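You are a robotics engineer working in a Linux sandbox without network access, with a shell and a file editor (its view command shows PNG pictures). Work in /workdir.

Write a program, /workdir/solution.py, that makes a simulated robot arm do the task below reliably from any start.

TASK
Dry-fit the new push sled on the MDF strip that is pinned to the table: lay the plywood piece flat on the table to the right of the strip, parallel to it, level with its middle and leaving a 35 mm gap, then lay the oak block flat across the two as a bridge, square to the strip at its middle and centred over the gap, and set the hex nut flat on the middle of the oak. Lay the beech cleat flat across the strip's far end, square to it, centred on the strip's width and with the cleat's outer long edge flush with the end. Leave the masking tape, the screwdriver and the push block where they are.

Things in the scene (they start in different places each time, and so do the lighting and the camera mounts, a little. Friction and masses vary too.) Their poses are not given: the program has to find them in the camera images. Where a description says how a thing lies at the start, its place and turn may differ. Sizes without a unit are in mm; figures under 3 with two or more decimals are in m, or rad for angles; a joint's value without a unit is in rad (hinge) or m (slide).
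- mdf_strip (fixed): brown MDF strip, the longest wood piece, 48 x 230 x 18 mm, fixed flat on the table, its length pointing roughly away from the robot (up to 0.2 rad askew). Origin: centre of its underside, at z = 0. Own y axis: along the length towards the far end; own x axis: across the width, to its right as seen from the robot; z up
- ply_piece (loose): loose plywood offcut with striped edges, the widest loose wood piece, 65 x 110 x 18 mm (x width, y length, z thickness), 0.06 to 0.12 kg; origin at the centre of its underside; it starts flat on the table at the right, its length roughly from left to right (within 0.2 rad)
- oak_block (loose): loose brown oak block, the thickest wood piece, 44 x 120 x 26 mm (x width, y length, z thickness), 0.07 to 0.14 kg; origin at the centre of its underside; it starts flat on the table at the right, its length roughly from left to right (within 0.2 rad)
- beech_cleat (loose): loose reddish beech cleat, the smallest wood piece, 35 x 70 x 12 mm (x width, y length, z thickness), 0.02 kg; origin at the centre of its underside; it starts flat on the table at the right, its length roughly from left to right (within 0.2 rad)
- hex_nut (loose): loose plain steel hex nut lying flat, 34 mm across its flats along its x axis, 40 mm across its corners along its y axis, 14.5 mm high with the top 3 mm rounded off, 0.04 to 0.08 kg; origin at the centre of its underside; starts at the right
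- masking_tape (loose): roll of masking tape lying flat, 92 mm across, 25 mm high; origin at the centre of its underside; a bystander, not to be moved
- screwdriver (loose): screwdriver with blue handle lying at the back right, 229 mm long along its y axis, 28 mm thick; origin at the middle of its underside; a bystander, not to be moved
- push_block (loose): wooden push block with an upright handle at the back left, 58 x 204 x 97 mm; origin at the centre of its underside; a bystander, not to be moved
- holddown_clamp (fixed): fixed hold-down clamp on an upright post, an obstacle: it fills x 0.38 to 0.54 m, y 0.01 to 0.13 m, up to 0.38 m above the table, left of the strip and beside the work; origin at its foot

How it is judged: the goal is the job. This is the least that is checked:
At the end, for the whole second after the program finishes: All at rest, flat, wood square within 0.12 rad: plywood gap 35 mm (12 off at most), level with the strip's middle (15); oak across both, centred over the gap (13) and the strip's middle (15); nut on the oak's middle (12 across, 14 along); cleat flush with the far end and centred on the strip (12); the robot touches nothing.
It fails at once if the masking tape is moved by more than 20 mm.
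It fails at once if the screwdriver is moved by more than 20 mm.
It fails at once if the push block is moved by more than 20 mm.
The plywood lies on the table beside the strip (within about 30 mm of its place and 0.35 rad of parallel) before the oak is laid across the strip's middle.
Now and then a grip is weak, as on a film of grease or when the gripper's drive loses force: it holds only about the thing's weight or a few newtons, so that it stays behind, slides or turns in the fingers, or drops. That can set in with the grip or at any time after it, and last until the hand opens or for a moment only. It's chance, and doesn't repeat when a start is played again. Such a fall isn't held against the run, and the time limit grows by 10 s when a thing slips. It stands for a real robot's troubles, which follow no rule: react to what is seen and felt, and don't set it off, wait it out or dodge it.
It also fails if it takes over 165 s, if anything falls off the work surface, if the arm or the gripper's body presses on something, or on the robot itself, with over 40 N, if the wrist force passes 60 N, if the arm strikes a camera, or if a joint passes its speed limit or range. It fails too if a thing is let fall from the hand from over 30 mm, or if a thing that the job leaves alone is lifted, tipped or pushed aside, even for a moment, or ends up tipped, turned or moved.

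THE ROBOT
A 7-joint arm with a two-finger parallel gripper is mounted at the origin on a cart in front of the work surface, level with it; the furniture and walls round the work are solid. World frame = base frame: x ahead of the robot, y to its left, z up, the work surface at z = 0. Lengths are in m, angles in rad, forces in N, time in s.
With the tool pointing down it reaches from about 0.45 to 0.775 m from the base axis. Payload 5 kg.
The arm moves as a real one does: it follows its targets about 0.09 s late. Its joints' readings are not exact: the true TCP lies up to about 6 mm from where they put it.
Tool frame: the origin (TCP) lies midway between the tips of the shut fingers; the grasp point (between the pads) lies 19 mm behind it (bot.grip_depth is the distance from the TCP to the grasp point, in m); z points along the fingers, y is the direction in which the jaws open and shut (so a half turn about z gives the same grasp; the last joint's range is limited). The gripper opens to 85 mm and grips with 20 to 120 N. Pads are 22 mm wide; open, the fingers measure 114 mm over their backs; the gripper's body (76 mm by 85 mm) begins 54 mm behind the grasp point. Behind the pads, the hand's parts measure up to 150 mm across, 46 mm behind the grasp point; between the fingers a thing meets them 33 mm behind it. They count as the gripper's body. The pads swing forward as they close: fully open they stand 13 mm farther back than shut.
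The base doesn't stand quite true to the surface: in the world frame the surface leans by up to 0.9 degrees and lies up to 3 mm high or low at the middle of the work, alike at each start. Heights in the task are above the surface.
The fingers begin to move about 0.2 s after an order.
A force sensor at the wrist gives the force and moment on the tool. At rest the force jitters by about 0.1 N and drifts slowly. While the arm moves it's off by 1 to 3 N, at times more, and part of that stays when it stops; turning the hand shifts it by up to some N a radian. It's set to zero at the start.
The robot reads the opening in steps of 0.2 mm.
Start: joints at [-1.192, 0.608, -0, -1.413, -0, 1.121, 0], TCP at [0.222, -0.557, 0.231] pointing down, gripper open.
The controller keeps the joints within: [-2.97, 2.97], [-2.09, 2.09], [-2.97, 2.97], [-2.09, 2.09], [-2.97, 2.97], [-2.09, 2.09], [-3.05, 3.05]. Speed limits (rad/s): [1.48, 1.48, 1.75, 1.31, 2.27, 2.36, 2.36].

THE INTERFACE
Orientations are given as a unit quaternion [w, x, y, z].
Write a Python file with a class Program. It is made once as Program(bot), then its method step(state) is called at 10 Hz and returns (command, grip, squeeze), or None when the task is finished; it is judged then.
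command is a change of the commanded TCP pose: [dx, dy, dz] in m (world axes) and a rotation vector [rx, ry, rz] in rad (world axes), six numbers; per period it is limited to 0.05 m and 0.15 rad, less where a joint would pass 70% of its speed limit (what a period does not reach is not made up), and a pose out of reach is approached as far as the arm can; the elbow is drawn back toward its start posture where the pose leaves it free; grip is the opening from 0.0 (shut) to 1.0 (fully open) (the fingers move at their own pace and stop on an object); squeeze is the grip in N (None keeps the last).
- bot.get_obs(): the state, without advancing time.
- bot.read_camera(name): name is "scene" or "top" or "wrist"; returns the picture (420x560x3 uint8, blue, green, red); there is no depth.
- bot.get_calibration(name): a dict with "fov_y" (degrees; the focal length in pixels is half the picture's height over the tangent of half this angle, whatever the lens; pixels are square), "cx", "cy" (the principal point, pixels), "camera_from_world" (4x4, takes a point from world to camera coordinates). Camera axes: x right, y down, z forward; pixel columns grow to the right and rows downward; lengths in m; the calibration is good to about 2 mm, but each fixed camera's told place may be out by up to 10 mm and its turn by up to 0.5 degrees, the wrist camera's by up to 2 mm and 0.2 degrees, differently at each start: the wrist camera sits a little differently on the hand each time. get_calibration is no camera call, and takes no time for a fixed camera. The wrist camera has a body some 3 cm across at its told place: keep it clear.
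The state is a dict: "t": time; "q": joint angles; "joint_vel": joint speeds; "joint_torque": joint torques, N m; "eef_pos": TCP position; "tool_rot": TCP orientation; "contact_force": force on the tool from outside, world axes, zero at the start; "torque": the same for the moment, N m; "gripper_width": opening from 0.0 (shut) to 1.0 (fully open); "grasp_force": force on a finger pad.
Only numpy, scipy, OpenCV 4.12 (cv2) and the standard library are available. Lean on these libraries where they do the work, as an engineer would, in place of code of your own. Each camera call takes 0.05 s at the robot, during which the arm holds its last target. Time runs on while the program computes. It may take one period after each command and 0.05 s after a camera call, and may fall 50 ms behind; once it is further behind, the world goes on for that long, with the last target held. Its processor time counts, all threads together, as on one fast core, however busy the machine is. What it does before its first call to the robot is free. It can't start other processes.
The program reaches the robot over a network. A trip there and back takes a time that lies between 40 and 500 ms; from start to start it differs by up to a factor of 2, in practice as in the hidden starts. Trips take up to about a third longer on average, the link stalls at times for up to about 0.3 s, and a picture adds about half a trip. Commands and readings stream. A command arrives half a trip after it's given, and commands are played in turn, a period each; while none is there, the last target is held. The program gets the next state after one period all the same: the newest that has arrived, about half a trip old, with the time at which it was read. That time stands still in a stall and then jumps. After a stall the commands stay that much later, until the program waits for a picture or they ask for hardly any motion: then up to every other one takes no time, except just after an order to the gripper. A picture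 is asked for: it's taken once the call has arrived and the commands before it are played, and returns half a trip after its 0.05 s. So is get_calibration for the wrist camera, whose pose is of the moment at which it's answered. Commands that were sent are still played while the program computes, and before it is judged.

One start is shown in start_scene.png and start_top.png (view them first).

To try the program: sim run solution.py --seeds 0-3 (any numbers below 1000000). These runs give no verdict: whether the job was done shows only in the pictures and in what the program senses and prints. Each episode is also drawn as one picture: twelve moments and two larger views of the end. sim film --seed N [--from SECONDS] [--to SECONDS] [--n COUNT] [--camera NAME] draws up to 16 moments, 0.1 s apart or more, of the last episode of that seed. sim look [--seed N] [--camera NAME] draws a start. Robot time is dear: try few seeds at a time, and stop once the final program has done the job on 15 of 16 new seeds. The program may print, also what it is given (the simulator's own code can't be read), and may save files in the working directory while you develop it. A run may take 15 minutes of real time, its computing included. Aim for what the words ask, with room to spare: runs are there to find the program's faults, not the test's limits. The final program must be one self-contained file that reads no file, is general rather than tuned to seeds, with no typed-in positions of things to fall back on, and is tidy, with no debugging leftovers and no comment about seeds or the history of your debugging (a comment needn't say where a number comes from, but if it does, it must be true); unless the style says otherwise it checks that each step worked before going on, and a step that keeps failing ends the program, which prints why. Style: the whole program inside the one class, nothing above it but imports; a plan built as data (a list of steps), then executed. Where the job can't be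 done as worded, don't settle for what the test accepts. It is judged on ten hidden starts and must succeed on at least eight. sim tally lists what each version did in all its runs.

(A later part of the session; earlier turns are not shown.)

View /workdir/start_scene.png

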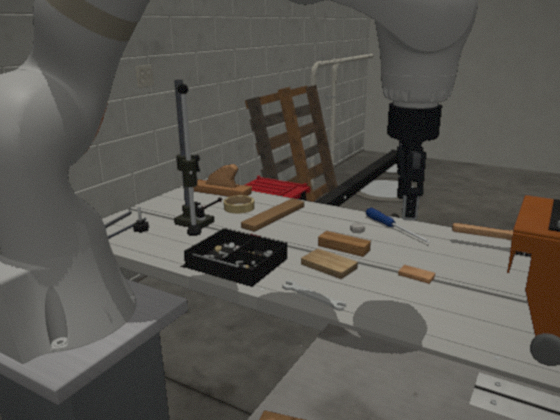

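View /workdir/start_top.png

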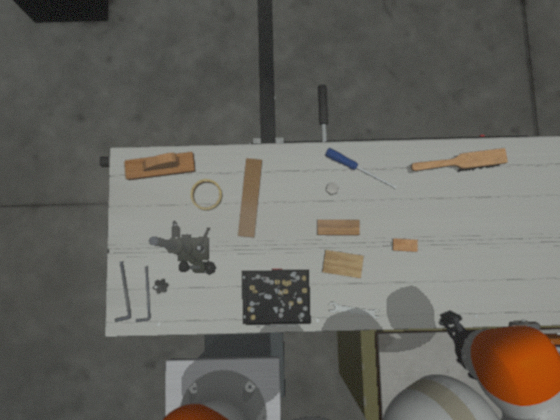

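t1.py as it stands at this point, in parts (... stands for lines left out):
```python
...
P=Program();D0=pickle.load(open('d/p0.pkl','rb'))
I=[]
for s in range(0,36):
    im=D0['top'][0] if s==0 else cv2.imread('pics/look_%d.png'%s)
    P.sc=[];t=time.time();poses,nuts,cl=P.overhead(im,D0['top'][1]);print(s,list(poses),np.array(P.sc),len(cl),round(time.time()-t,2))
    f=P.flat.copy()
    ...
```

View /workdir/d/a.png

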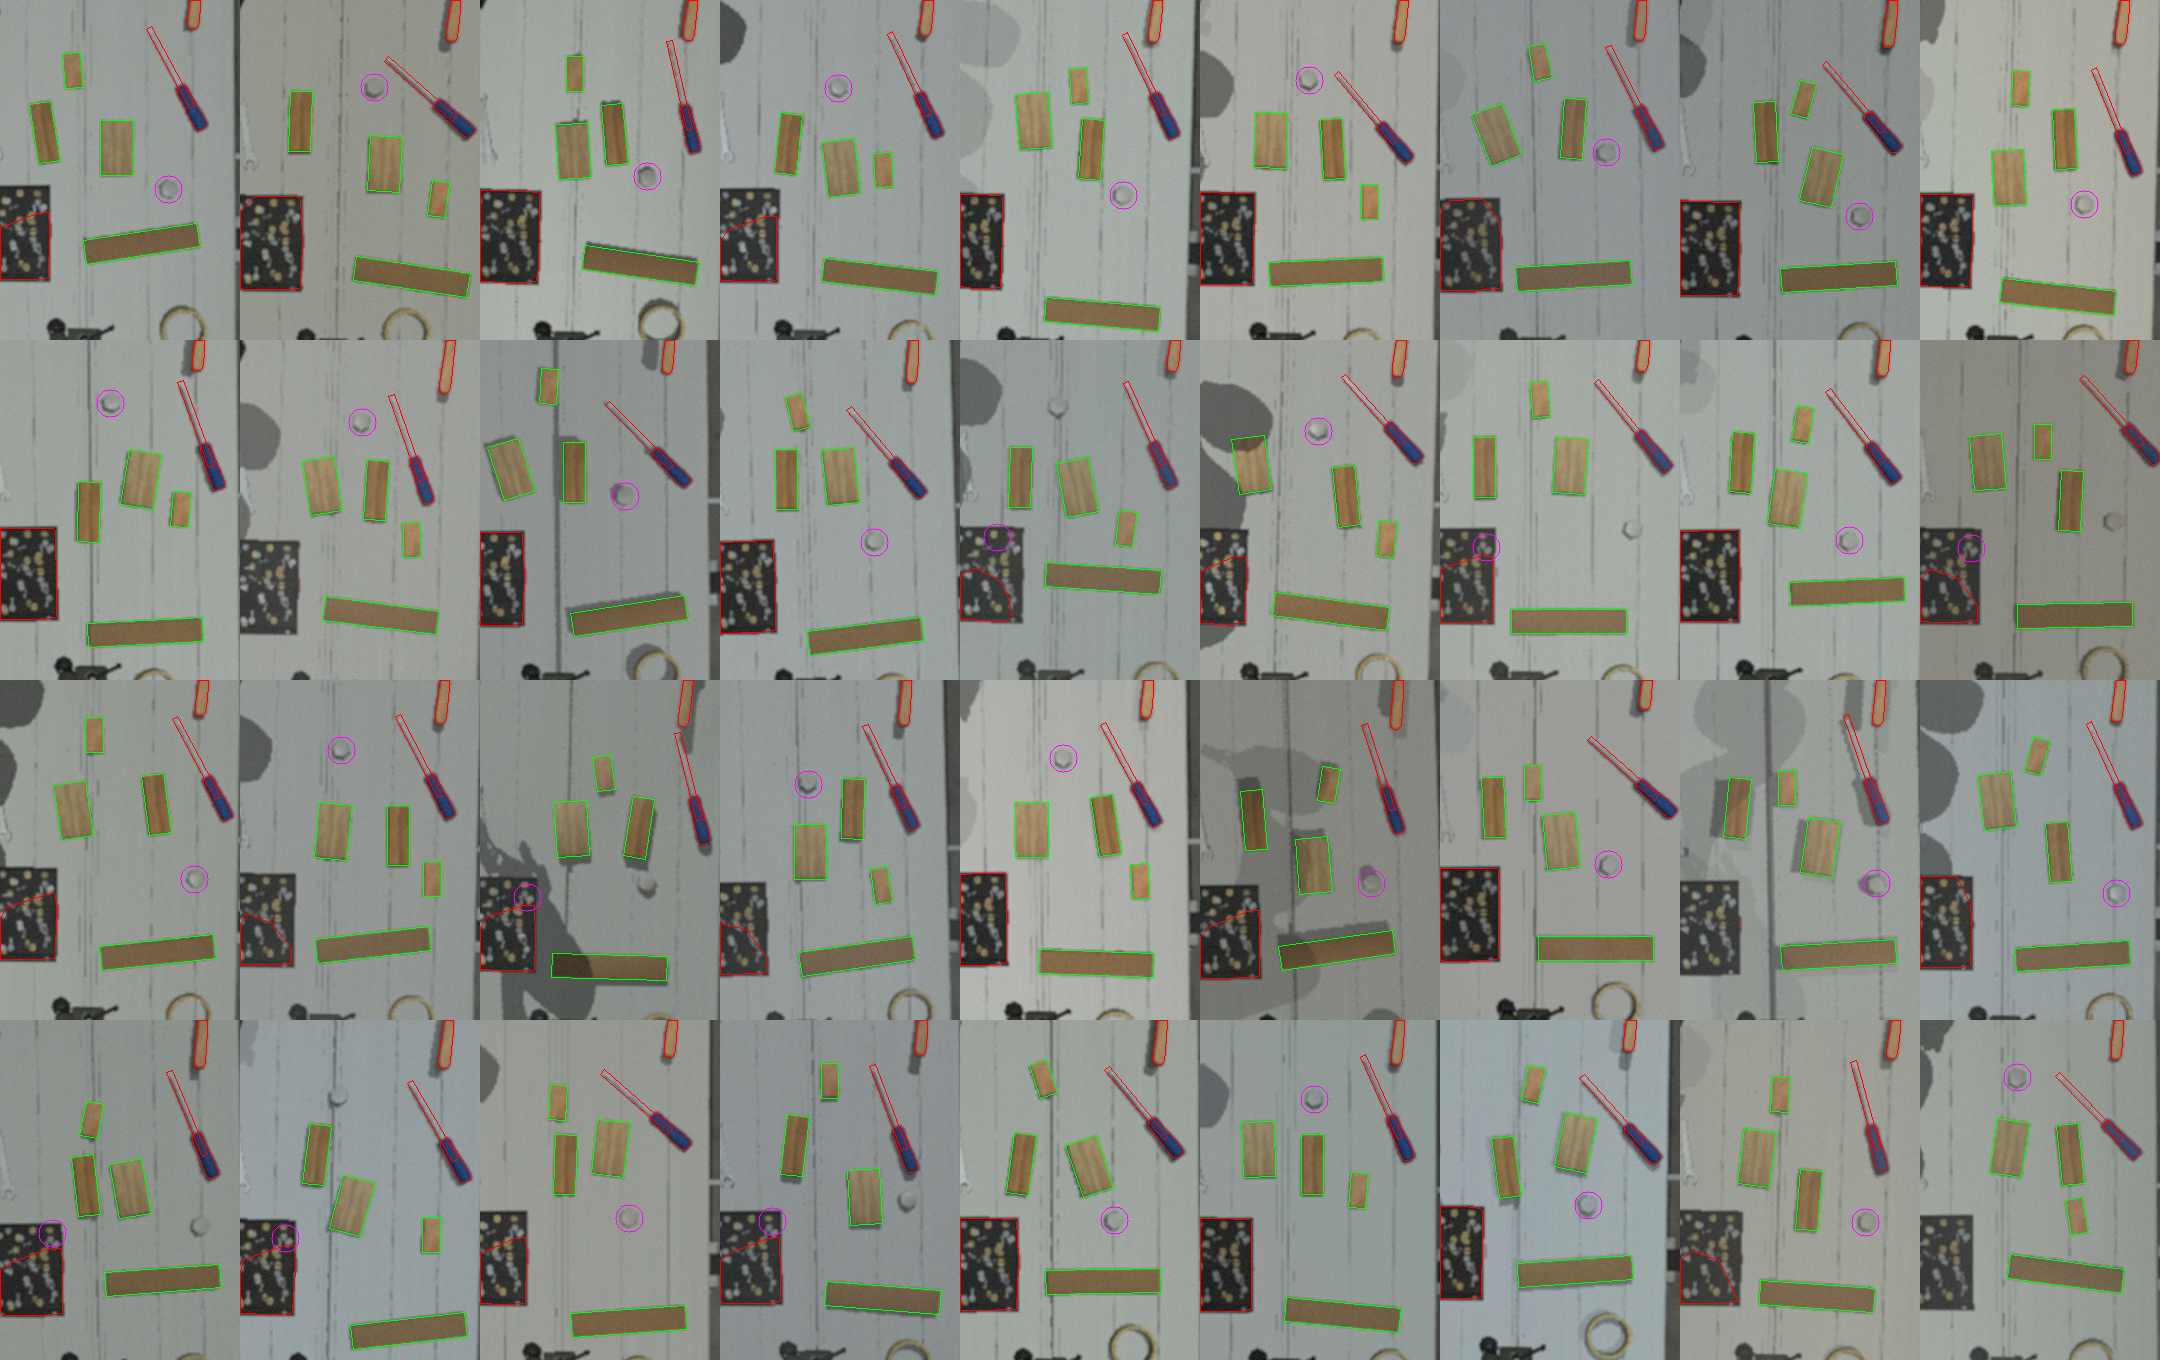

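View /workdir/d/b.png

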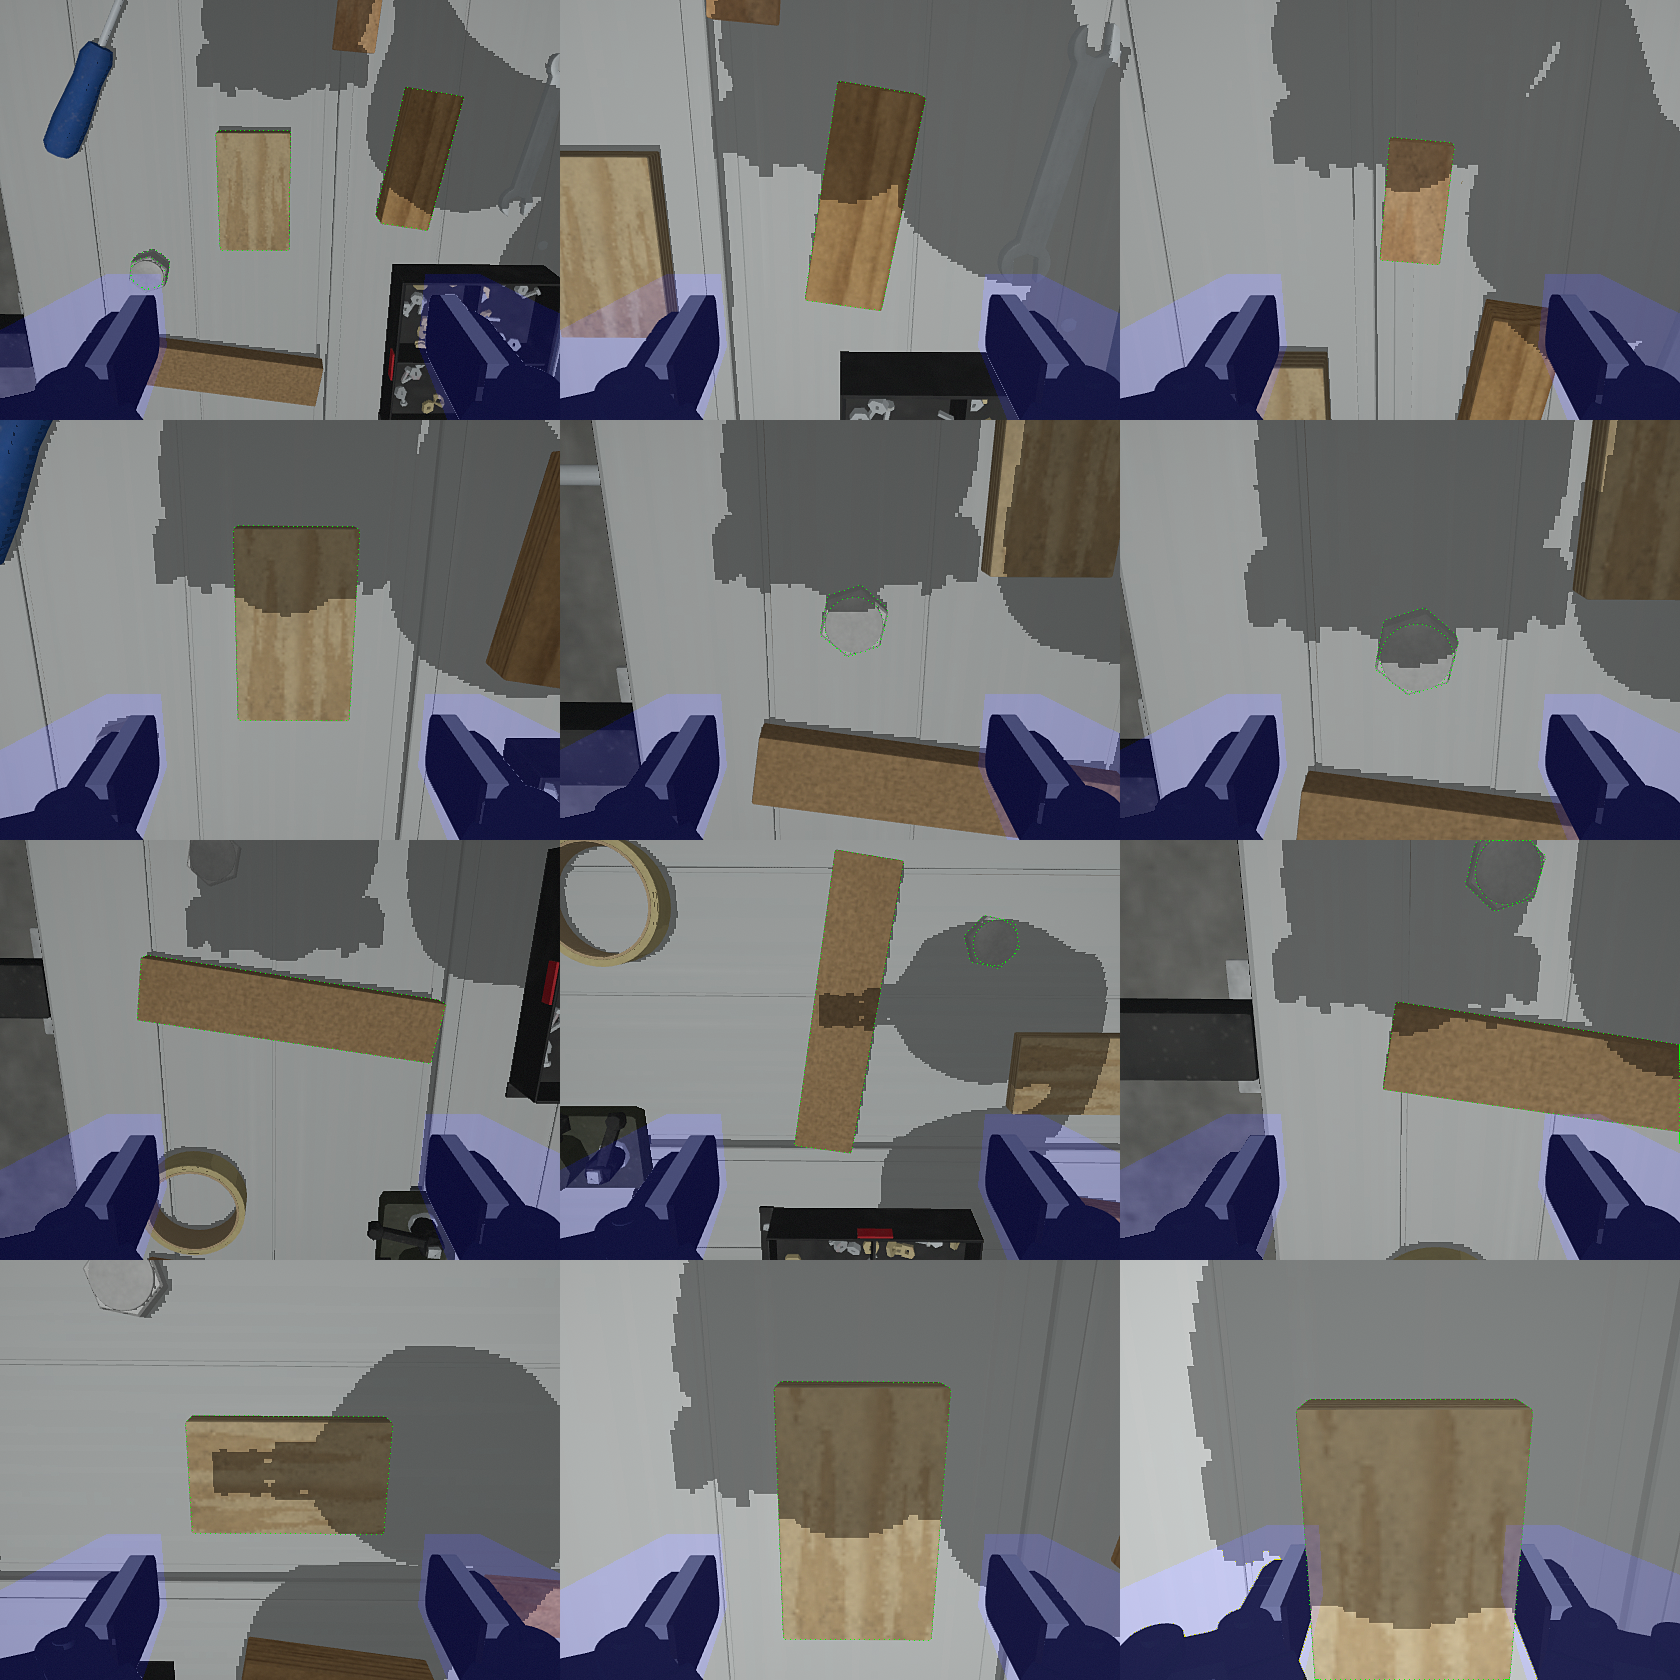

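```bash
cd /workdir; cat > solution.py <<'E'
import itertools
from types import SimpleNamespace

import cv2
import numpy as np
from scipy.optimize import least_squares
from scipy.spatial.transform import Rotation


class Program:
    """Dry-fits the push sled.

    The overhead camera gives a rough map. The wrist camera then measures each piece, by fitting its outline
    to the picture, before it is gripped, in the hand, and after it is laid. Poses are 4x4 matrices in the
    frame of the arm's own readings. Actions are generators that yield one command per period.
    """

    class Failure(Exception):
        """The job cannot go on."""

    class Setback(Exception):
        """One attempt went wrong and may be repeated."""

    # Width, length and height.
    SIZE = {"strip": (0.048, 0.230, 0.018), "ply": (0.065, 0.110, 0.018), "oak": (0.044, 0.120, 0.026),
            "cleat": (0.035, 0.070, 0.012), "nut": (0.034, 0.040, 0.0145)}
    GAP = 0.035
    CLAMP = np.array([[0.38, 0.01], [0.54, 0.01], [0.54, 0.13], [0.38, 0.13]])

    PERIOD = 0.1
    ATTEMPTS = 5
    FULL_OPENING = 0.085
    SQUEEZE = 25.0
    FINGER = (0.022, 0.0145)            # width and thickness
    TIP_CLEARANCE = 0.004               # of the fingertips above a gripped piece's underside
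    CARRY_CLEARANCE = 0.020             # of a carried piece above whatever it passes
    PLACE_TOLERANCE = (0.005, 0.05)     # m and rad: a piece farther off is laid again
    USUAL_YAW = -1.1                    # the hand stays within a quarter turn of this, camera away from the clamp
    # The tool's axes in a gripped piece's frame: pointing down, jaws across the width.
    JAWS = np.array([[0, 1, 0, 0], [1, 0, 0, 0], [0, 0, -1, 0], [0, 0, 0, 1]], float)

    # The part of the table that is mapped from the overhead picture.
    MAP_CELL = 0.002
    MAP_ORIGIN = np.array([0.30, -0.62])
    MAP_SHAPE = (340, 240)

    def __init__(self, bot):
        self.bot = bot
        self.state = bot.get_obs()
        self.target = self.tool()
        self.opening = self.FULL_OPENING
        self.wrist_lens = bot.get_calibration("wrist")
        self.camera_from_tool = self.wrist_lens["camera_from_world"] @ self.target
        self.poses = {}         # best known pose of each piece
        self.rough = set()      # pieces known from the overhead picture only
        self.fresh = set()      # pieces seen by the wrist camera since anything could have moved them
        self.clutter = []       # (outline, height) of everything else on the table
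        self.nut_spots = []     # other places where the nut may be
        self.levels = []        # measured points of the table's surface
        self.running = self.execute(self.plan())

    def step(self, state):
        self.state = state
        try:
            return next(self.running, None)
        except self.Failure as reason:
            print(f"stopped at {state['t']:.1f} s: {reason}")
            return None

    # ------------------------------------------------------------------ the plan

    def plan(self):
        """The steps in order. A piece goes to `offset` in the frame of `base`, `level` above the table.

        The cleat is laid first because it often starts where the plywood has to go.
        """
        strip, ply, oak, cleat = (self.SIZE[name] for name in ("strip", "ply", "oak", "cleat"))
        return [
            dict(action="map", piece="table"),
            dict(action="find", piece="nut"),
            dict(action="gauge", piece="strip"),
            dict(action="lay", piece="cleat", base="strip", offset=(0, (strip[1] - cleat[0]) / 2),
                 level=strip[2], turn=np.pi / 2),
            dict(action="lay", piece="ply", base="strip", offset=((strip[0] + ply[0]) / 2 + self.GAP, 0),
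                 level=0.0, turn=0.0),
            dict(action="lay", piece="oak", base="strip", offset=((strip[0] + self.GAP) / 2, 0),
                 level=strip[2], turn=np.pi / 2),
            dict(action="lay", piece="nut", base="oak", offset=(0, 0), level=strip[2] + oak[2], turn=None),
        ]

    def execute(self, plan):
        """Always work on the first unfinished step, so that a piece knocked out of place is laid again."""
        actions = {"map": self.map_table, "find": self.find, "gauge": self.gauge, "lay": self.lay}
        finished, setbacks = set(), [0] * len(plan)
        while True:
            pending = [index for index, step in enumerate(plan)
                       if not (self.in_place(step) if step["action"] == "lay" else index in finished)]
            if not pending:
                break
            index = pending[0]
            step = plan[index]
            try:
                yield from actions[step["action"]](step)
                finished.add(index)
            except self.Setback as reason:
                print(f"{self.state['t']:.1f} s, {step['action']} {step['piece']}: {reason}")
                setbacks[index] += 1
                yield from self.withdraw()
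                if setbacks[index] >= self.ATTEMPTS:
                    raise self.Failure(f"'{step['action']} {step['piece']}' keeps failing: {reason}")
        print(f"done at {self.state['t']:.1f} s: " + "; ".join(
            self.describe(step) for step in plan if step["action"] == "lay"))

    def goal(self, step):
        base = self.poses[step["base"]]
        spot = self.apply(base, (*step["offset"], 0))[:2]
        yaw = self.yaw(self.poses[step["piece"]]) if step["turn"] is None else self.yaw(base) + step["turn"]
        return self.level_pose(spot, yaw, step["level"])

    def misfit(self, step):
        """How far a piece is from its goal: sideways, in turn, in height and in tilt."""
        error = np.linalg.inv(self.goal(step)) @ self.poses[step["piece"]]
        turn = abs((self.yaw(error) + np.pi / 2) % np.pi - np.pi / 2)
        return np.linalg.norm(error[:2, 3]), turn, abs(error[2, 3]), self.tilt(error)

    def in_place(self, step):
        if step["piece"] not in self.fresh:
            return False
        return all(np.less(self.misfit(step), (*self.PLACE_TOLERANCE, 0.007, 0.08)))

    def describe(self, step):
        shift, turn, _, _ = self.misfit(step)
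        return f"{step['piece']} {shift * 1000:.1f} mm and {turn:.3f} rad off"

    # ------------------------------------------------------------------ the steps

    def map_table(self, _step):
        yield from self.pause(1)
        self.poses, self.nut_spots, self.clutter = self.overhead(self.bot.read_camera("top"),
                                                                 self.bot.get_calibration("top"))
        self.poses["nut"] = self.nut_spots.pop(0)
        self.rough = set(self.poses)
        missing = sorted(set(self.SIZE) - self.rough)
        if missing:
            raise self.Setback(f"the overhead picture does not show: {', '.join(missing)}")

    def find(self, step):
        yield from self.look(step["piece"])

    def gauge(self, step):
        """Measure the fixed piece with the hand turned two ways; the difference is the camera's mounting error."""
        name, seen = step["piece"], []
        for turn in (0, -np.pi / 2):
            view = yield from self.picture_from(self.survey_pose(self.poses[name][:2, 3], turn))
            pose = self.locate(name, view)
            if pose is None:
                raise self.Setback("the wrist camera does not see it")
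            self.record(name, pose)
            seen.append((view.tool[:2, :2], pose[:2, 3].copy()))
        (axes_a, spot_a), (axes_b, spot_b) = seen
        error = np.linalg.solve(axes_a - axes_b, spot_a - spot_b)
        if np.linalg.norm(error) > 0.007:
            raise self.Setback("two views of it disagree")
        self.camera_from_tool = self.camera_from_tool @ self.frame((*error, 0))
        self.poses[name] = self.level_pose(spot_b - axes_b @ error, self.yaw(pose))

    def lay(self, step):
        """Clear the way, move the piece to its goal, and check where it came to lie."""
        name = step["piece"]
        for _ in self.SIZE:
            blocker = self.blocker(name, self.goal(step))
            if blocker is None or (name not in self.fresh and self.misfit(step)[0] < 0.01):
                break
            yield from self.set_aside(blocker, self.site(name, self.goal(step)))
        yield from self.look(name)
        if self.in_place(step):
            return
        blocker = self.blocker(name, self.goal(step))
        if blocker is not None:
            raise self.Setback(f"the {blocker} is in the way")
        yield from self.transfer(name, self.goal(step))
        if not self.in_place(step):
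            raise self.Setback(self.describe(step))

    def set_aside(self, name, site):
        name = self.rider(name) or name
        print(f"{self.state['t']:.1f} s: setting the {name} aside")
        yield from self.look(name)
        yield from self.transfer(name, self.parking(name, site))

    def transfer(self, name, goal):
        grasp = self.choose_grasp(name, goal)
        try:
            yield from self.pick(name, grasp)
            yield from self.carry(name, grasp)
            yield from self.set_down(name, grasp)
        finally:
            self.disturb(name, 0.015)
        yield from self.rise(self.view_height(name))
        yield from self.look(name, here=True)

    # ------------------------------------------------------------------ handling

    def pick(self, name, grasp):
        tool = grasp.start @ grasp.hold
        self.opening = grasp.opening
        above = self.highest(self.fingers(tool, grasp.opening), None) + self.table(tool[:2, 3])
        yield from self.move(self.at_height(tool, above + 0.025))
        yield from self.await_fingers()
        if grasp.tight:
            yield from self.move(self.at_height(tool, above + 0.004 - self.pad_retreat(grasp.opening) / 2), 0.08)
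            if (yield from self.feel_down(tool[2, 3], 0.001)):
                yield from self.move(self.at_height(self.target, self.target[2, 3] + 0.005))
        else:
            yield from self.move(tool, 0.10, self.check_clear)
            yield from self.settle(self.check_clear)
        self.opening = 0.0
        yield from self.await_fingers()
        if abs(self.width() - self.SIZE[name][0]) > 0.004:
            self.opening = grasp.opening
            yield from self.await_fingers()
            raise self.Setback(f"the fingers did not close on the {name}'s width")
        grasp.hold = self.frame((0, 0, self.target[2, 3] - tool[2, 3])) @ grasp.hold

    def carry(self, name, grasp):
        """Lift the piece just clear of all that is on the way, and bring it over its goal."""
        def check():
            self.check_held(name, grasp)

        end = grasp.goal @ grasp.hold
        reach = np.hypot(*self.SIZE[name][:2]) / 2 + 0.015
        swept = self.hull(np.vstack([pose[:3, 3] + self.ring(reach, 0, 8) for pose in (grasp.start, grasp.goal)]))
        floor = max(self.table(pose[:2, 3]) for pose in (grasp.start, grasp.goal)) + self.highest(swept, name)
        hang = self.target[2, 3] - self.apply(grasp.start, self.corners(name))[:, 2].min()
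        height = max(floor + self.CARRY_CLEARANCE + hang, self.target[2, 3] + 0.015)
        yield from self.move(self.at_height(self.target, height), 0.10, check)
        yield from self.move(self.at_height(end, height), 0.20, check)
        yield from self.settle(check)

    def set_down(self, name, grasp):
        """See how the piece sits in the hand, lower it until it touches, and let go."""
        def check():
            self.check_held(name, grasp)

        view = self.picture()
        check()
        expected = np.linalg.inv(grasp.hold)
        held, doubt = self.locate_in_hand(name, view, expected), 0.004
        if held is None:
            held, doubt = expected, 0.015
        upright = grasp.goal @ grasp.hold
        turn = Rotation.from_matrix((grasp.goal @ np.linalg.inv(upright @ held))[:3, :3]).as_rotvec()
        tool = self.frame(rotvec=np.clip(turn, -0.2, 0.2)) @ upright
        centre = (0, 0, self.SIZE[name][2] / 2)
        tool[:3, 3] += self.apply(grasp.goal, centre) - self.apply(tool @ held, centre)
        lowest = min(self.apply(tool @ held, self.corners(name))[:, 2].min(),
                     self.apply(tool, (0, 0, expected[2, 3]))[2])
        touch = tool[2, 3] + grasp.goal[2, 3] - lowest
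        yield from self.move(self.at_height(tool, self.target[2, 3]), 0.10, check)
        yield from self.move(self.at_height(tool, min(touch + doubt, self.target[2, 3])), 0.10, check)
        yield from self.feel_down(min(touch, tool[2, 3]) - 0.006, 0.0006, check)
        self.poses[name] = grasp.goal
        self.opening = grasp.opening
        yield from self.await_fingers()

    def withdraw(self):
        """After a setback: get the empty hand clear of everything, and open it."""
        yield from self.rise(max(self.target[2, 3], self.table(self.target[:2, 3]) + 0.10))
        self.opening = self.FULL_OPENING
        yield from self.await_fingers()

    def check_clear(self):
        if self.state["contact_force"][2] > 15:
            raise self.Setback("the fingers met something on the way down")

    def check_held(self, name, grasp):
        """Follow the piece while the fingers hold it; report it lost once they close on nothing."""
        if self.width() < self.SIZE[name][0] - 0.006:
            carried = self.tool() @ np.linalg.inv(grasp.hold)
            self.poses[name] = self.level_pose(carried[:2, 3], self.yaw(carried))
            self.disturb(name, 0.04)
            raise self.Setback(f"the {name} slipped from the fingers")

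    # ------------------------------------------------------------------ room on the table

    def table(self, spot):
        """The table's height at a spot, from a plane through the measured points that trusts near ones most."""
        if not self.levels:
            return 0.0
        points = np.array(self.levels)
        offsets = points[:, :2] - spot
        weights = 1 / (0.001 + 0.005 * np.linalg.norm(offsets, axis=1))
        rows = np.vstack([np.c_[np.ones(len(points)), offsets] * weights[:, None], np.eye(3)[1:] / 0.012])
        return np.linalg.lstsq(rows, np.r_[points[:, 2] * weights, 0, 0], rcond=None)[0][0]

    def level_pose(self, spot, yaw, level=0.0):
        return self.frame((*spot, self.table(spot) + level), (0, 0, yaw))

    def level(self, pose):
        return pose[2, 3] - self.table(pose[:2, 3])

    def footprint(self, name, pose):
        return self.hull(self.apply(pose, self.corners(name)))

    def top(self, name):
        pose = self.poses[name]
        return self.apply(pose, self.corners(name))[:, 2].max() - self.table(pose[:2, 3])

    def obstacles(self, ignored):
        """Outline and height above the table of everything but one piece."""
        return self.clutter + [(self.footprint(name, pose), self.top(name))
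                               for name, pose in self.poses.items() if name != ignored]

    def highest(self, area, ignored):
        return max([height for outline, height in self.obstacles(ignored) if self.gap(area, outline) < 0.008],
                   default=0.0)

    def finger_blocks(self, tool, opening):
        """The corners of the lower part of each finger."""
        width, thickness = self.FINGER
        tip = -self.pad_retreat(opening)
        return [self.apply(tool, self.box((-width / 2, width / 2),
                                          (side * opening / 2, side * (opening / 2 + thickness)), (tip, tip - 0.02)))
                for side in (-1, 1)]

    def fingers(self, tool, opening):
        return self.hull(np.vstack(self.finger_blocks(tool, opening)))

    def site(self, name, pose):
        """The outlines that have to be free for laying a piece: its own and the open fingers'."""
        return [self.footprint(name, pose), self.fingers(pose @ self.JAWS, self.SIZE[name][0] + 0.014)]

    def rider(self, name):
        """The topmost piece that lies on this one, if any."""
        outline = self.footprint(name, self.poses[name])
        for other in self.poses:
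            if (other not in (name, "strip") and self.gap(outline, self.footprint(other, self.poses[other])) < -0.002
                    and self.poses[other][2, 3] > self.poses[name][2, 3] + 0.003):
                return self.rider(other) or other
        return None

    def blocker(self, name, goal):
        """A loose piece that lies on this one or in the way at its goal, if any."""
        site = self.site(name, goal)
        in_the_way = [other for other, pose in self.poses.items()
                      if other not in (name, "strip") and self.top(other) > self.level(goal) + 0.007
                      and min(self.gap(area, self.footprint(other, pose)) for area in site) < 0.006]
        return self.rider(name) or next(iter(in_the_way), None)

    def parking(self, name, site):
        """The nearest free place for a piece, away from a site that is being cleared."""
        here = self.poses[name]
        others = [outline for outline, _ in self.obstacles(name)] + site
        spots = self.box(np.arange(0.40, 0.70, 0.015), np.arange(-0.55, -0.15, 0.015), (0,))[:, :2]
        spots = [spot for spot in spots if 0.48 < np.linalg.norm(spot) < 0.74]
        for margin in (0.018, 0.008):
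            for spot in sorted(spots, key=lambda spot: np.linalg.norm(spot - here[:2, 3])):
                pose = self.frame((*spot, 0), (0, 0, self.yaw(here)))
                areas = self.site(name, pose)
                if all(self.gap(area, outline) > margin for outline in others for area in areas):
                    return self.level_pose(spot, self.yaw(here))
        raise self.Failure(f"there is no free place to set the {name} aside")

    def equivalents(self, name, pose):
        """The poses that look the same and that the hand can turn to, the most convenient first."""
        count = 6 if name == "nut" else 2
        turned = [pose @ self.frame(rotvec=(0, 0, 2 * np.pi * k / count)) for k in range(count)]
        return sorted(turned, key=self.awkwardness)[:count // 2]

    def awkwardness(self, pose):
        return abs((self.yaw(pose @ self.JAWS) - self.USUAL_YAW + np.pi) % (2 * np.pi) - np.pi)

    def choose_grasp(self, name, goal):
        """The grasp that leaves the fingers room at both ends of the move, as deep and central as can be."""
        width, length, height = self.SIZE[name]
        obstacles = self.obstacles(name)
        floors = [self.table(pose[:2, 3]) for pose in (self.poses[name], goal)]

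        def room(tool, opening, floor):
            least = 0.007
            for block in self.finger_blocks(tool, opening):
                tip = block[:, 2].min() - floor - self.pad_retreat(opening) + self.pad_retreat(width)
                if tip < 0.0005:
                    return -0.1
                outline = self.hull(block)
                least = min([least] + [self.gap(outline, other) for other, top in obstacles if top > tip - 0.0005])
            return least

        options = []
        shifts = (0,) if name == "nut" else np.array([0, -0.1, 0.1, -0.2, 0.2, -0.3, 0.3]) * length
        lifts = np.arange(self.TIP_CLEARANCE, height - 0.004, 0.003)
        for start, shift, lift, slack in itertools.product(self.equivalents(name, self.poses[name]), shifts, lifts,
                                                           (0.015, 0.009)):
            cost = 0.12 * abs(shift) + 0.5 * lift - 0.3 * slack + 0.001 * self.awkwardness(start)
            options.append((cost, start, shift, lift, width + slack))
        best = None
        for cost, start, shift, lift, opening in sorted(options, key=lambda option: option[0]):
            if best is not None and cost - 0.007 >= best.cost:
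                break
            hold = self.frame((0, shift, lift - self.pad_retreat(width))) @ self.JAWS
            end = (self.frame(goal[:3, 3], (0, 0, self.yaw(start))) if name == "nut"
                   else self.equivalents(name, goal)[0])
            spare = min(room(pose @ hold, opening, floor) for pose, floor in zip((start, end), floors))
            cost += 3 * max(0.002 - spare, 0) - spare
            if best is None or cost < best.cost:
                best = SimpleNamespace(cost=cost, start=start, goal=end, hold=hold, opening=opening, spare=spare,
                                       tight=spare < 0.003 or self.tilt(start) > 0.08)
        if best.spare < -0.005 or self.tilt(best.start) > 0.6:
            raise self.Setback(f"the fingers cannot get at the {name}")
        return best

    # ------------------------------------------------------------------ motion

    def tool(self):
        return self.frame(self.state["eef_pos"],
                          Rotation.from_quat(self.state["tool_rot"], scalar_first=True).as_rotvec())

    def width(self):
        return self.state["gripper_width"] * self.FULL_OPENING

    def command(self, shift=(0, 0, 0), turn=(0, 0, 0)):
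        rotation = Rotation.from_rotvec(turn) * Rotation.from_matrix(self.target[:3, :3])
        self.target = self.frame(self.target[:3, 3] + shift, rotation.as_rotvec())
        return np.r_[shift, turn].astype(float), self.opening / self.FULL_OPENING, self.SQUEEZE

    def pause(self, periods):
        for _ in range(periods):
            yield self.command()

    @staticmethod
    def elbow(tool):
        """The elbow's approximate bend at a tool pose; it is the joint that limits the speed at long reach."""
        wrist = tool[:3, 3] - 0.29 * tool[:3, 2]
        return 2 * np.arccos(min(np.linalg.norm(wrist - (0, 0, 0.36)) / 0.82, 1.0))

    def move(self, tool, speed=0.22, check=None):
        """A smooth straight move at a mean speed, slower where a joint needs it."""
        spot = tool[:2, 3]
        if not 0.42 < np.linalg.norm(spot) < 0.80 or self.gap(self.hull(tool[:3, 3] + self.ring(0.06, 0, 8)),
                                                              self.CLAMP) < 0:
            raise self.Failure(f"the hand cannot go to {spot.round(3)}: out of reach or too near the clamp")
        shift = tool[:3, 3] - self.target[:3, 3]
        turn = Rotation.from_matrix(tool[:3, :3] @ self.target[:3, :3].T).as_rotvec()
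        distance, angle = np.linalg.norm(shift), np.linalg.norm(turn)
        if distance < 1e-4 and angle < 1e-3:
            return
        bend = abs(self.elbow(tool) - self.elbow(self.target))
        duration = max(distance / speed, angle / 0.8, bend / 0.45, 3 * np.sqrt(distance), 0.2)
        progress = (1 - np.cos(np.linspace(0, np.pi, int(np.ceil(duration / self.PERIOD)) + 1))) / 2
        for share in np.diff(progress):
            yield self.command(shift * share, turn * share)
            if check:
                check()

    def rise(self, height):
        yield from self.move(self.at_height(self.target, height), 0.15)

    def settle(self, check=None):
        """Wait until the arm stands at its target; make up any part of a move that the controller cut short."""
        for _ in range(3):
            since = self.state["t"]
            while self.state["t"] - since < 1.2:
                yield self.command()
                if check:
                    check()
                error = np.linalg.inv(self.target) @ self.tool()
                if (np.linalg.norm(error[:3, 3]) < 0.0003 and np.abs(error[:3, :3] - np.eye(3)).max() < 0.002
                        and np.abs(self.state["joint_vel"]).max() < 0.03):
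                    return
            if np.linalg.norm(self.state["contact_force"]) > 8:
                return
            wanted, self.target = self.target, self.tool()
            yield from self.move(wanted, 0.08, check)
        raise self.Failure("the arm does not reach its target")

    def feel_down(self, lowest, lead, check=None):
        """Creep down until something is felt (True) or the lowest height is reached (False).

        The arm is stiff and the link is slow, so the target never runs more than `lead` ahead of the reading.
        """
        yield from self.settle(check)
        unloaded = self.state["contact_force"][2]
        deadline = self.state["t"] + 15
        while self.state["eef_pos"][2] > lowest + 0.0003 and self.state["t"] < deadline:
            height, push = self.state["eef_pos"][2], self.state["contact_force"][2]
            if push - unloaded > 3.5 or push > 10:
                yield self.command((0, 0, height - self.target[2, 3]))
                return True
            yield self.command((0, 0, np.clip(max(height - lead, lowest) - self.target[2, 3], -lead / 2, 0)))
            if check:
                check()
        return False

    def await_fingers(self):
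        """Wait until the fingers have reached the ordered opening or have stopped on something."""
        first = last = self.state
        while abs(self.width() - self.opening) > 0.0015 and self.state["t"] - first["t"] < 2.0:
            yield self.command()
            if self.state["t"] > last["t"]:
                stopped = abs(self.state["gripper_width"] - last["gripper_width"]) < 0.003
                if self.opening == 0 and stopped and first["gripper_width"] - last["gripper_width"] > 0.04:
                    return
                last = self.state

    # ------------------------------------------------------------------ looking

    def picture(self):
        image = self.bot.read_camera("wrist")
        self.state = self.bot.get_obs()
        return self.wrist_view(image, self.tool(), self.width())

    def picture_from(self, tool):
        yield from self.move(tool)
        yield from self.settle()
        return self.picture()

    def view_height(self, name):
        return self.poses[name][2, 3] + (0.075 if name in ("nut", "cleat") else 0.10)

    def survey_pose(self, spot, yaw):
        """A high viewpoint near a spot, within easy reach and away from the clamp."""
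        spot = np.array([spot[0], min(spot[1], -0.12)])
        spot *= np.clip(np.linalg.norm(spot), 0.50, 0.70) / np.linalg.norm(spot)
        return self.frame((*spot, 0.22), (0, 0, yaw - np.pi / 2)) @ self.JAWS

    def close_pose(self, name):
        pose = self.poses[name]
        spot = pose[:2, 3] * np.clip(np.linalg.norm(pose[:2, 3]), 0.45, 0.77) / np.linalg.norm(pose[:2, 3])
        yaw = self.yaw(self.equivalents(name, pose)[0])
        return self.frame((*spot, max(self.view_height(name), self.table(spot) + 0.075)), (0, 0, yaw)) @ self.JAWS

    def look(self, name, here=False):
        """Measure a piece from close by. If it is not where it was thought to be, search from higher up."""
        if not here:
            self.opening = self.FULL_OPENING
        view = yield from self.picture_from(self.target if here else self.close_pose(name))
        pose = self.locate(name, view)
        if pose is None:
            self.opening = self.FULL_OPENING
            wide = yield from self.picture_from(self.survey_pose(self.poses[name][:2, 3], self.USUAL_YAW))
            pose = self.locate(name, wide, wide=True)
            if pose is not None:
                self.poses[name] = pose
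                view = yield from self.picture_from(self.close_pose(name))
                pose = self.locate(name, view)
        if pose is None:
            if name == "nut" and name in self.rough and self.nut_spots:
                self.poses[name] = self.nut_spots.pop(0)
            raise self.Setback(f"the wrist camera does not see the {name}")
        self.record(name, pose)
        self.confirm_others(view)

    def record(self, name, pose):
        """Take a measured pose over. The first one of a piece also corrects the overhead map."""
        if name in self.rough:
            self.rough.remove(name)
            shift = pose[:2, 3] - self.poses[name][:2, 3]
            if np.linalg.norm(shift) < 0.03:
                self.clutter = [(outline + shift, height) for outline, height in self.clutter]
                for other in self.rough:
                    self.poses[other] = self.level_pose(self.poses[other][:2, 3] + shift, self.yaw(self.poses[other]))
        if name != "nut" and self.tilt(pose) < 0.04 and (not self.levels or abs(self.level(pose)) < 0.007):
            self.levels.append(pose[:3, 3].copy())
        self.poses[name] = pose
        self.fresh.add(name)

    def disturb(self, name, distance):
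        """A piece was handled or fell: it and its loose neighbours have to be seen again."""
        outline = self.footprint(name, self.poses[name])
        self.fresh -= {other for other, pose in self.poses.items()
                       if other != "strip" and self.gap(outline, self.footprint(other, pose)) < distance}

    def confirm_others(self, view):
        """Update the disturbed neighbours that a picture shows nearly where they were."""
        for name in sorted(set(self.poses) - self.fresh - self.rough):
            clues = self.evidence(name, view, self.covers(name))
            fit = self.refine(name, view, clues, self.poses[name], (0.003, 0.003, 0.001, 0.005, 0.005, 0.03))
            if fit.seen > 0.4 and self.convincing(name, fit, view, 0.08):
                self.poses[name] = fit.pose
                self.fresh.add(name)

    def covers(self, name):
        """The pieces that lie higher than this one and may hide some of it."""
        return {other: pose for other, pose in self.poses.items()
                if other in self.fresh and self.level(pose) > self.level(self.poses[name]) + 0.009}

    def convincing(self, name, fit, view, extra=0.0):
        """Whether a fit's outline lies on edges, and its top face is wood-coloured (or, for the nut, is not)."""
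        width, length, height = self.SIZE[name]
        face = self.box(np.linspace(-0.3, 0.3, 5) * width, np.linspace(-0.3, 0.3, 5) * length, (height,))
        column, row = np.round(self.project(view, self.apply(fit.pose, face))).astype(int).T
        wooden = np.median(view.colour[row.clip(0, 419), column.clip(0, 559), 0]) > 0.25
        return wooden != (name == "nut") and fit.match > (0.62 if name == "nut" else 0.78) + extra

    def locate(self, name, view, wide=False):
        """The pose of a piece lying near its last known place (or, if `wide`, anywhere around it), or None."""
        last = self.poses[name]
        clues = self.evidence(name, view, {} if wide else self.covers(name))
        if name == "nut":
            turns = np.arange(-0.5, 0.52, 0.13)
        else:
            turns = np.arange(-np.pi / 2, np.pi / 2, 0.07) if wide else np.arange(-0.16, 0.17, 0.04)
        if wide:
            levels = (0.0, 0.018, 0.044) if name == "nut" else (0.009,)
            centres = [self.level_pose(last[:2, 3] + tile[:2], self.yaw(last), tile[2])
                       for tile in self.box((-0.07, 0, 0.07), (-0.07, 0, 0.07), levels)]
        else:
            centres = [last]
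        guesses = [centre @ self.frame(rotvec=(0, 0, turn)) for centre in centres for turn in turns]
        starts = self.search(name, view, clues, guesses, 0.036 if wide else 0.026, 6 if wide else 2)

        def best(fits):
            fits = [fit for fit in fits if fit.seen > 0.4 and self.convincing(name, fit, view)
                    and self.apply(fit.pose, self.corners(name))[:, 2].min() > self.table(fit.pose[:2, 3]) - 0.014]
            return max(fits, key=lambda fit: fit.match, default=None)

        depth = 0.002 if name == "nut" and self.levels and not wide else 0.012
        flat = best(self.refine(name, view, clues, self.frame(start[:3, 3], (0, 0, self.yaw(start))),
                                (0.01, 0.01, depth, 0.006, 0.006, 0.1)) for start in starts)
        if flat is not None and flat.match > (0.72 if name == "nut" else 0.92):
            return flat.pose
        leans = ((0, 0, 0), (0.25, 0, 0), (-0.25, 0, 0), (0, 0.3, 0), (0, -0.3, 0))
        free = best(self.refine(name, view, clues, start @ self.frame((0, 0, 0.005), lean),
                                (0.01, 0.01, 0.015, 0.2, 0.2, 0.1), (12, 8, 5, 3, 2))
                    for start in starts[:3] for lean in leans)
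        if free is not None and (flat is None or free.match > flat.match + 0.06):
            return free.pose
        return None if flat is None else flat.pose

    def locate_in_hand(self, name, view, expected):
        """A gripped piece's pose in the tool frame, or None. It can only slide and swing between the pads."""
        clues = self.evidence(name, view, {})
        start = view.tool @ expected
        fit = self.refine(name, view, clues, start, (0.002, 0.004, 0.002, 0.01, 0.005, 0.02), (10, 6, 3, 2))
        if not self.convincing(name, fit, view, 0.1):
            pivot = self.frame((0, -expected[0, 3], 0.7 * self.SIZE[name][2]))
            moved = [start @ self.frame((0, 0, -drop)) @ pivot @ self.frame(rotvec=(swing, 0, 0)) @ np.linalg.inv(pivot)
                     for swing in (0, -0.15, 0.15, -0.35, 0.35, -0.6, 0.6) for drop in (0.001, 0.006)]
            fits = [self.refine(name, view, clues, pose, (0.002, 0.008, 0.005, 0.15, 0.01, 0.02), (16, 8, 4, 2))
                    for pose in moved]
            fit = max([fit] + fits, key=lambda fit: fit.match)
        return np.linalg.inv(view.tool) @ fit.pose if self.convincing(name, fit, view) else None

E
python3 - <<'E'
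v=open('/workdir/vis.py').read()
v=v[v.index('    # ------------------------------------------------------------------ geometry'):]
v=v.replace("""            radius = width / np.sqrt(3)
            return np.vstack([self.ring(radius, 0, 6), self.ring(radius, height - 0.003, 6),
                              self.ring(0.48 * width, height, 18)])""","""            return np.vstack([self.ring(length / 2, 0, 6), self.ring(length / 2, height - 0.003, 6),
                              self.ring(0.49 * width, height, 18)])""")
v=v.replace('''    @staticmethod
    def apply(''','''    @staticmethod
    def at_height(pose, height):
        pose = pose.copy()
        pose[2, 3] = height
        return pose

    @staticmethod
    def apply(''')
v=v.replace('''    def corners(self''','''    @staticmethod
    def hull(points):
        """The convex outline of points seen from above."""
        return cv2.convexHull(np.ascontiguousarray(points[:, :2], np.float32))[:, 0].astype(float)

    @staticmethod
    def gap(first, second):
        """The width of the widest lane along an edge between two convex outlines; negative if they overlap."""
        edges = np.vstack([np.roll(outline, 1, axis=0) - outline for outline in (first, second)])
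        edges = edges[np.linalg.norm(edges, axis=1) > 1e-5]
        axes = np.array([edges[:, 1], -edges[:, 0]]) / np.linalg.norm(edges, axis=1)
        a, b = first @ axes, second @ axes
        return np.maximum(a.min(axis=0) - b.max(axis=0), b.min(axis=0) - a.max(axis=0)).max()

    def corners(self''')
v=v.replace("""            _, sc, _, cell = cv2.minMaxLoc(roundness)
            nuts.append(self.frame((*self.metres(cell), 0))); self.sc=getattr(self,'sc',[])+[sc]
""","""            cell = cv2.minMaxLoc(roundness)[3]
            nuts.append(self.frame((*self.metres(cell), 0)))
""").replace("        self.flat=flat\n","")
v=v.replace("""        clutter += [(blob, 0.05) for blob in blobs(cv2.medianBlur(light, 5) < -0.85, 0.005) if blob[:, 0].min() < 0.5]
""","""        speckle = cv2.blur(np.abs(light - cv2.medianBlur(light, 15)), (15, 15))
        tray = (speckle > 0.07) & (cv2.blur(light, (15, 15)) < -0.4)
        clutter += [(blob, 0.05) for blob in blobs(tray, 0.008)]
""")
v=v.replace("return poses, nuts, clutter","return poses, nuts, [(self.hull(points), height) for points, height in clutter]")
v=v.replace("        steps = np.arange(-span, span + 1e-6, 0.002)\n","        steps = np.linspace(-span, span, 27)\n")
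open('/workdir/solution.py','a').write(v)
E
cat > t2.py <<'E'
import pickle,cv2,numpy as np,time
from solution import Program
P=Program.__new__(Program);D0=pickle.load(open('d/p0.pkl','rb'))
I=[];c=D0['top'][1]
M=P.projection(c,c['camera_from_world'])@np.array([[.002,0,.3],[0,.002,-.62],[0,0,.016],[0,0,1]])
for s in range(0,36):
    im=D0['top'][0] if s==0 else cv2.imread('pics/look_%d.png'%s)
    poses,nuts,cl=P.overhead(im,c)
    f=cv2.warpPerspective(im,M,(240,340),flags=cv2.WARP_INVERSE_MAP|1)
    for n in poses: cv2.polylines(f,[cv2.convexHull(P.cells(P.apply(poses[n],P.corners(n))).round().astype(np.int32))],1,(0,255,0))
    for b,h in cl: cv2.polylines(f,[cv2.convexHull(P.cells(b).round().astype(np.int32))],1,(0,0,255))
    cv2.circle(f,tuple(P.cells(nuts[0][:3,3]).astype(int)),14,(255,0,255))
    I.append(f)
cv2.imwrite('d/a.png',np.vstack([np.hstack(I[i:i+9]) for i in range(0,36,9)]))
E
python3 t2.py
```

View /workdir/d/a.png

```text
Traceback (most recent call last):
  File "/workdir/t2.py", line 8, in <module>
    poses,nuts,cl=P.overhead(im,c)
                  ~~~~~~~~~~^^^^^^
  File "/workdir/solution.py", line 887, in overhead
    speckle = cv2.blur(np.abs(light - cv2.medianBlur(light, 15)), (15, 15))
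                                      ~~~~~~~~~~~~~~^^^^^^^^^^^
cv2.error: OpenCV(4.12.0) /io/opencv/modules/imgproc/src/median_blur.simd.hpp:897: error: (-215:Assertion failed) src.depth() == CV_8U && (cn == 1 || cn == 3 || cn == 4) in function 'medianBlur'
```

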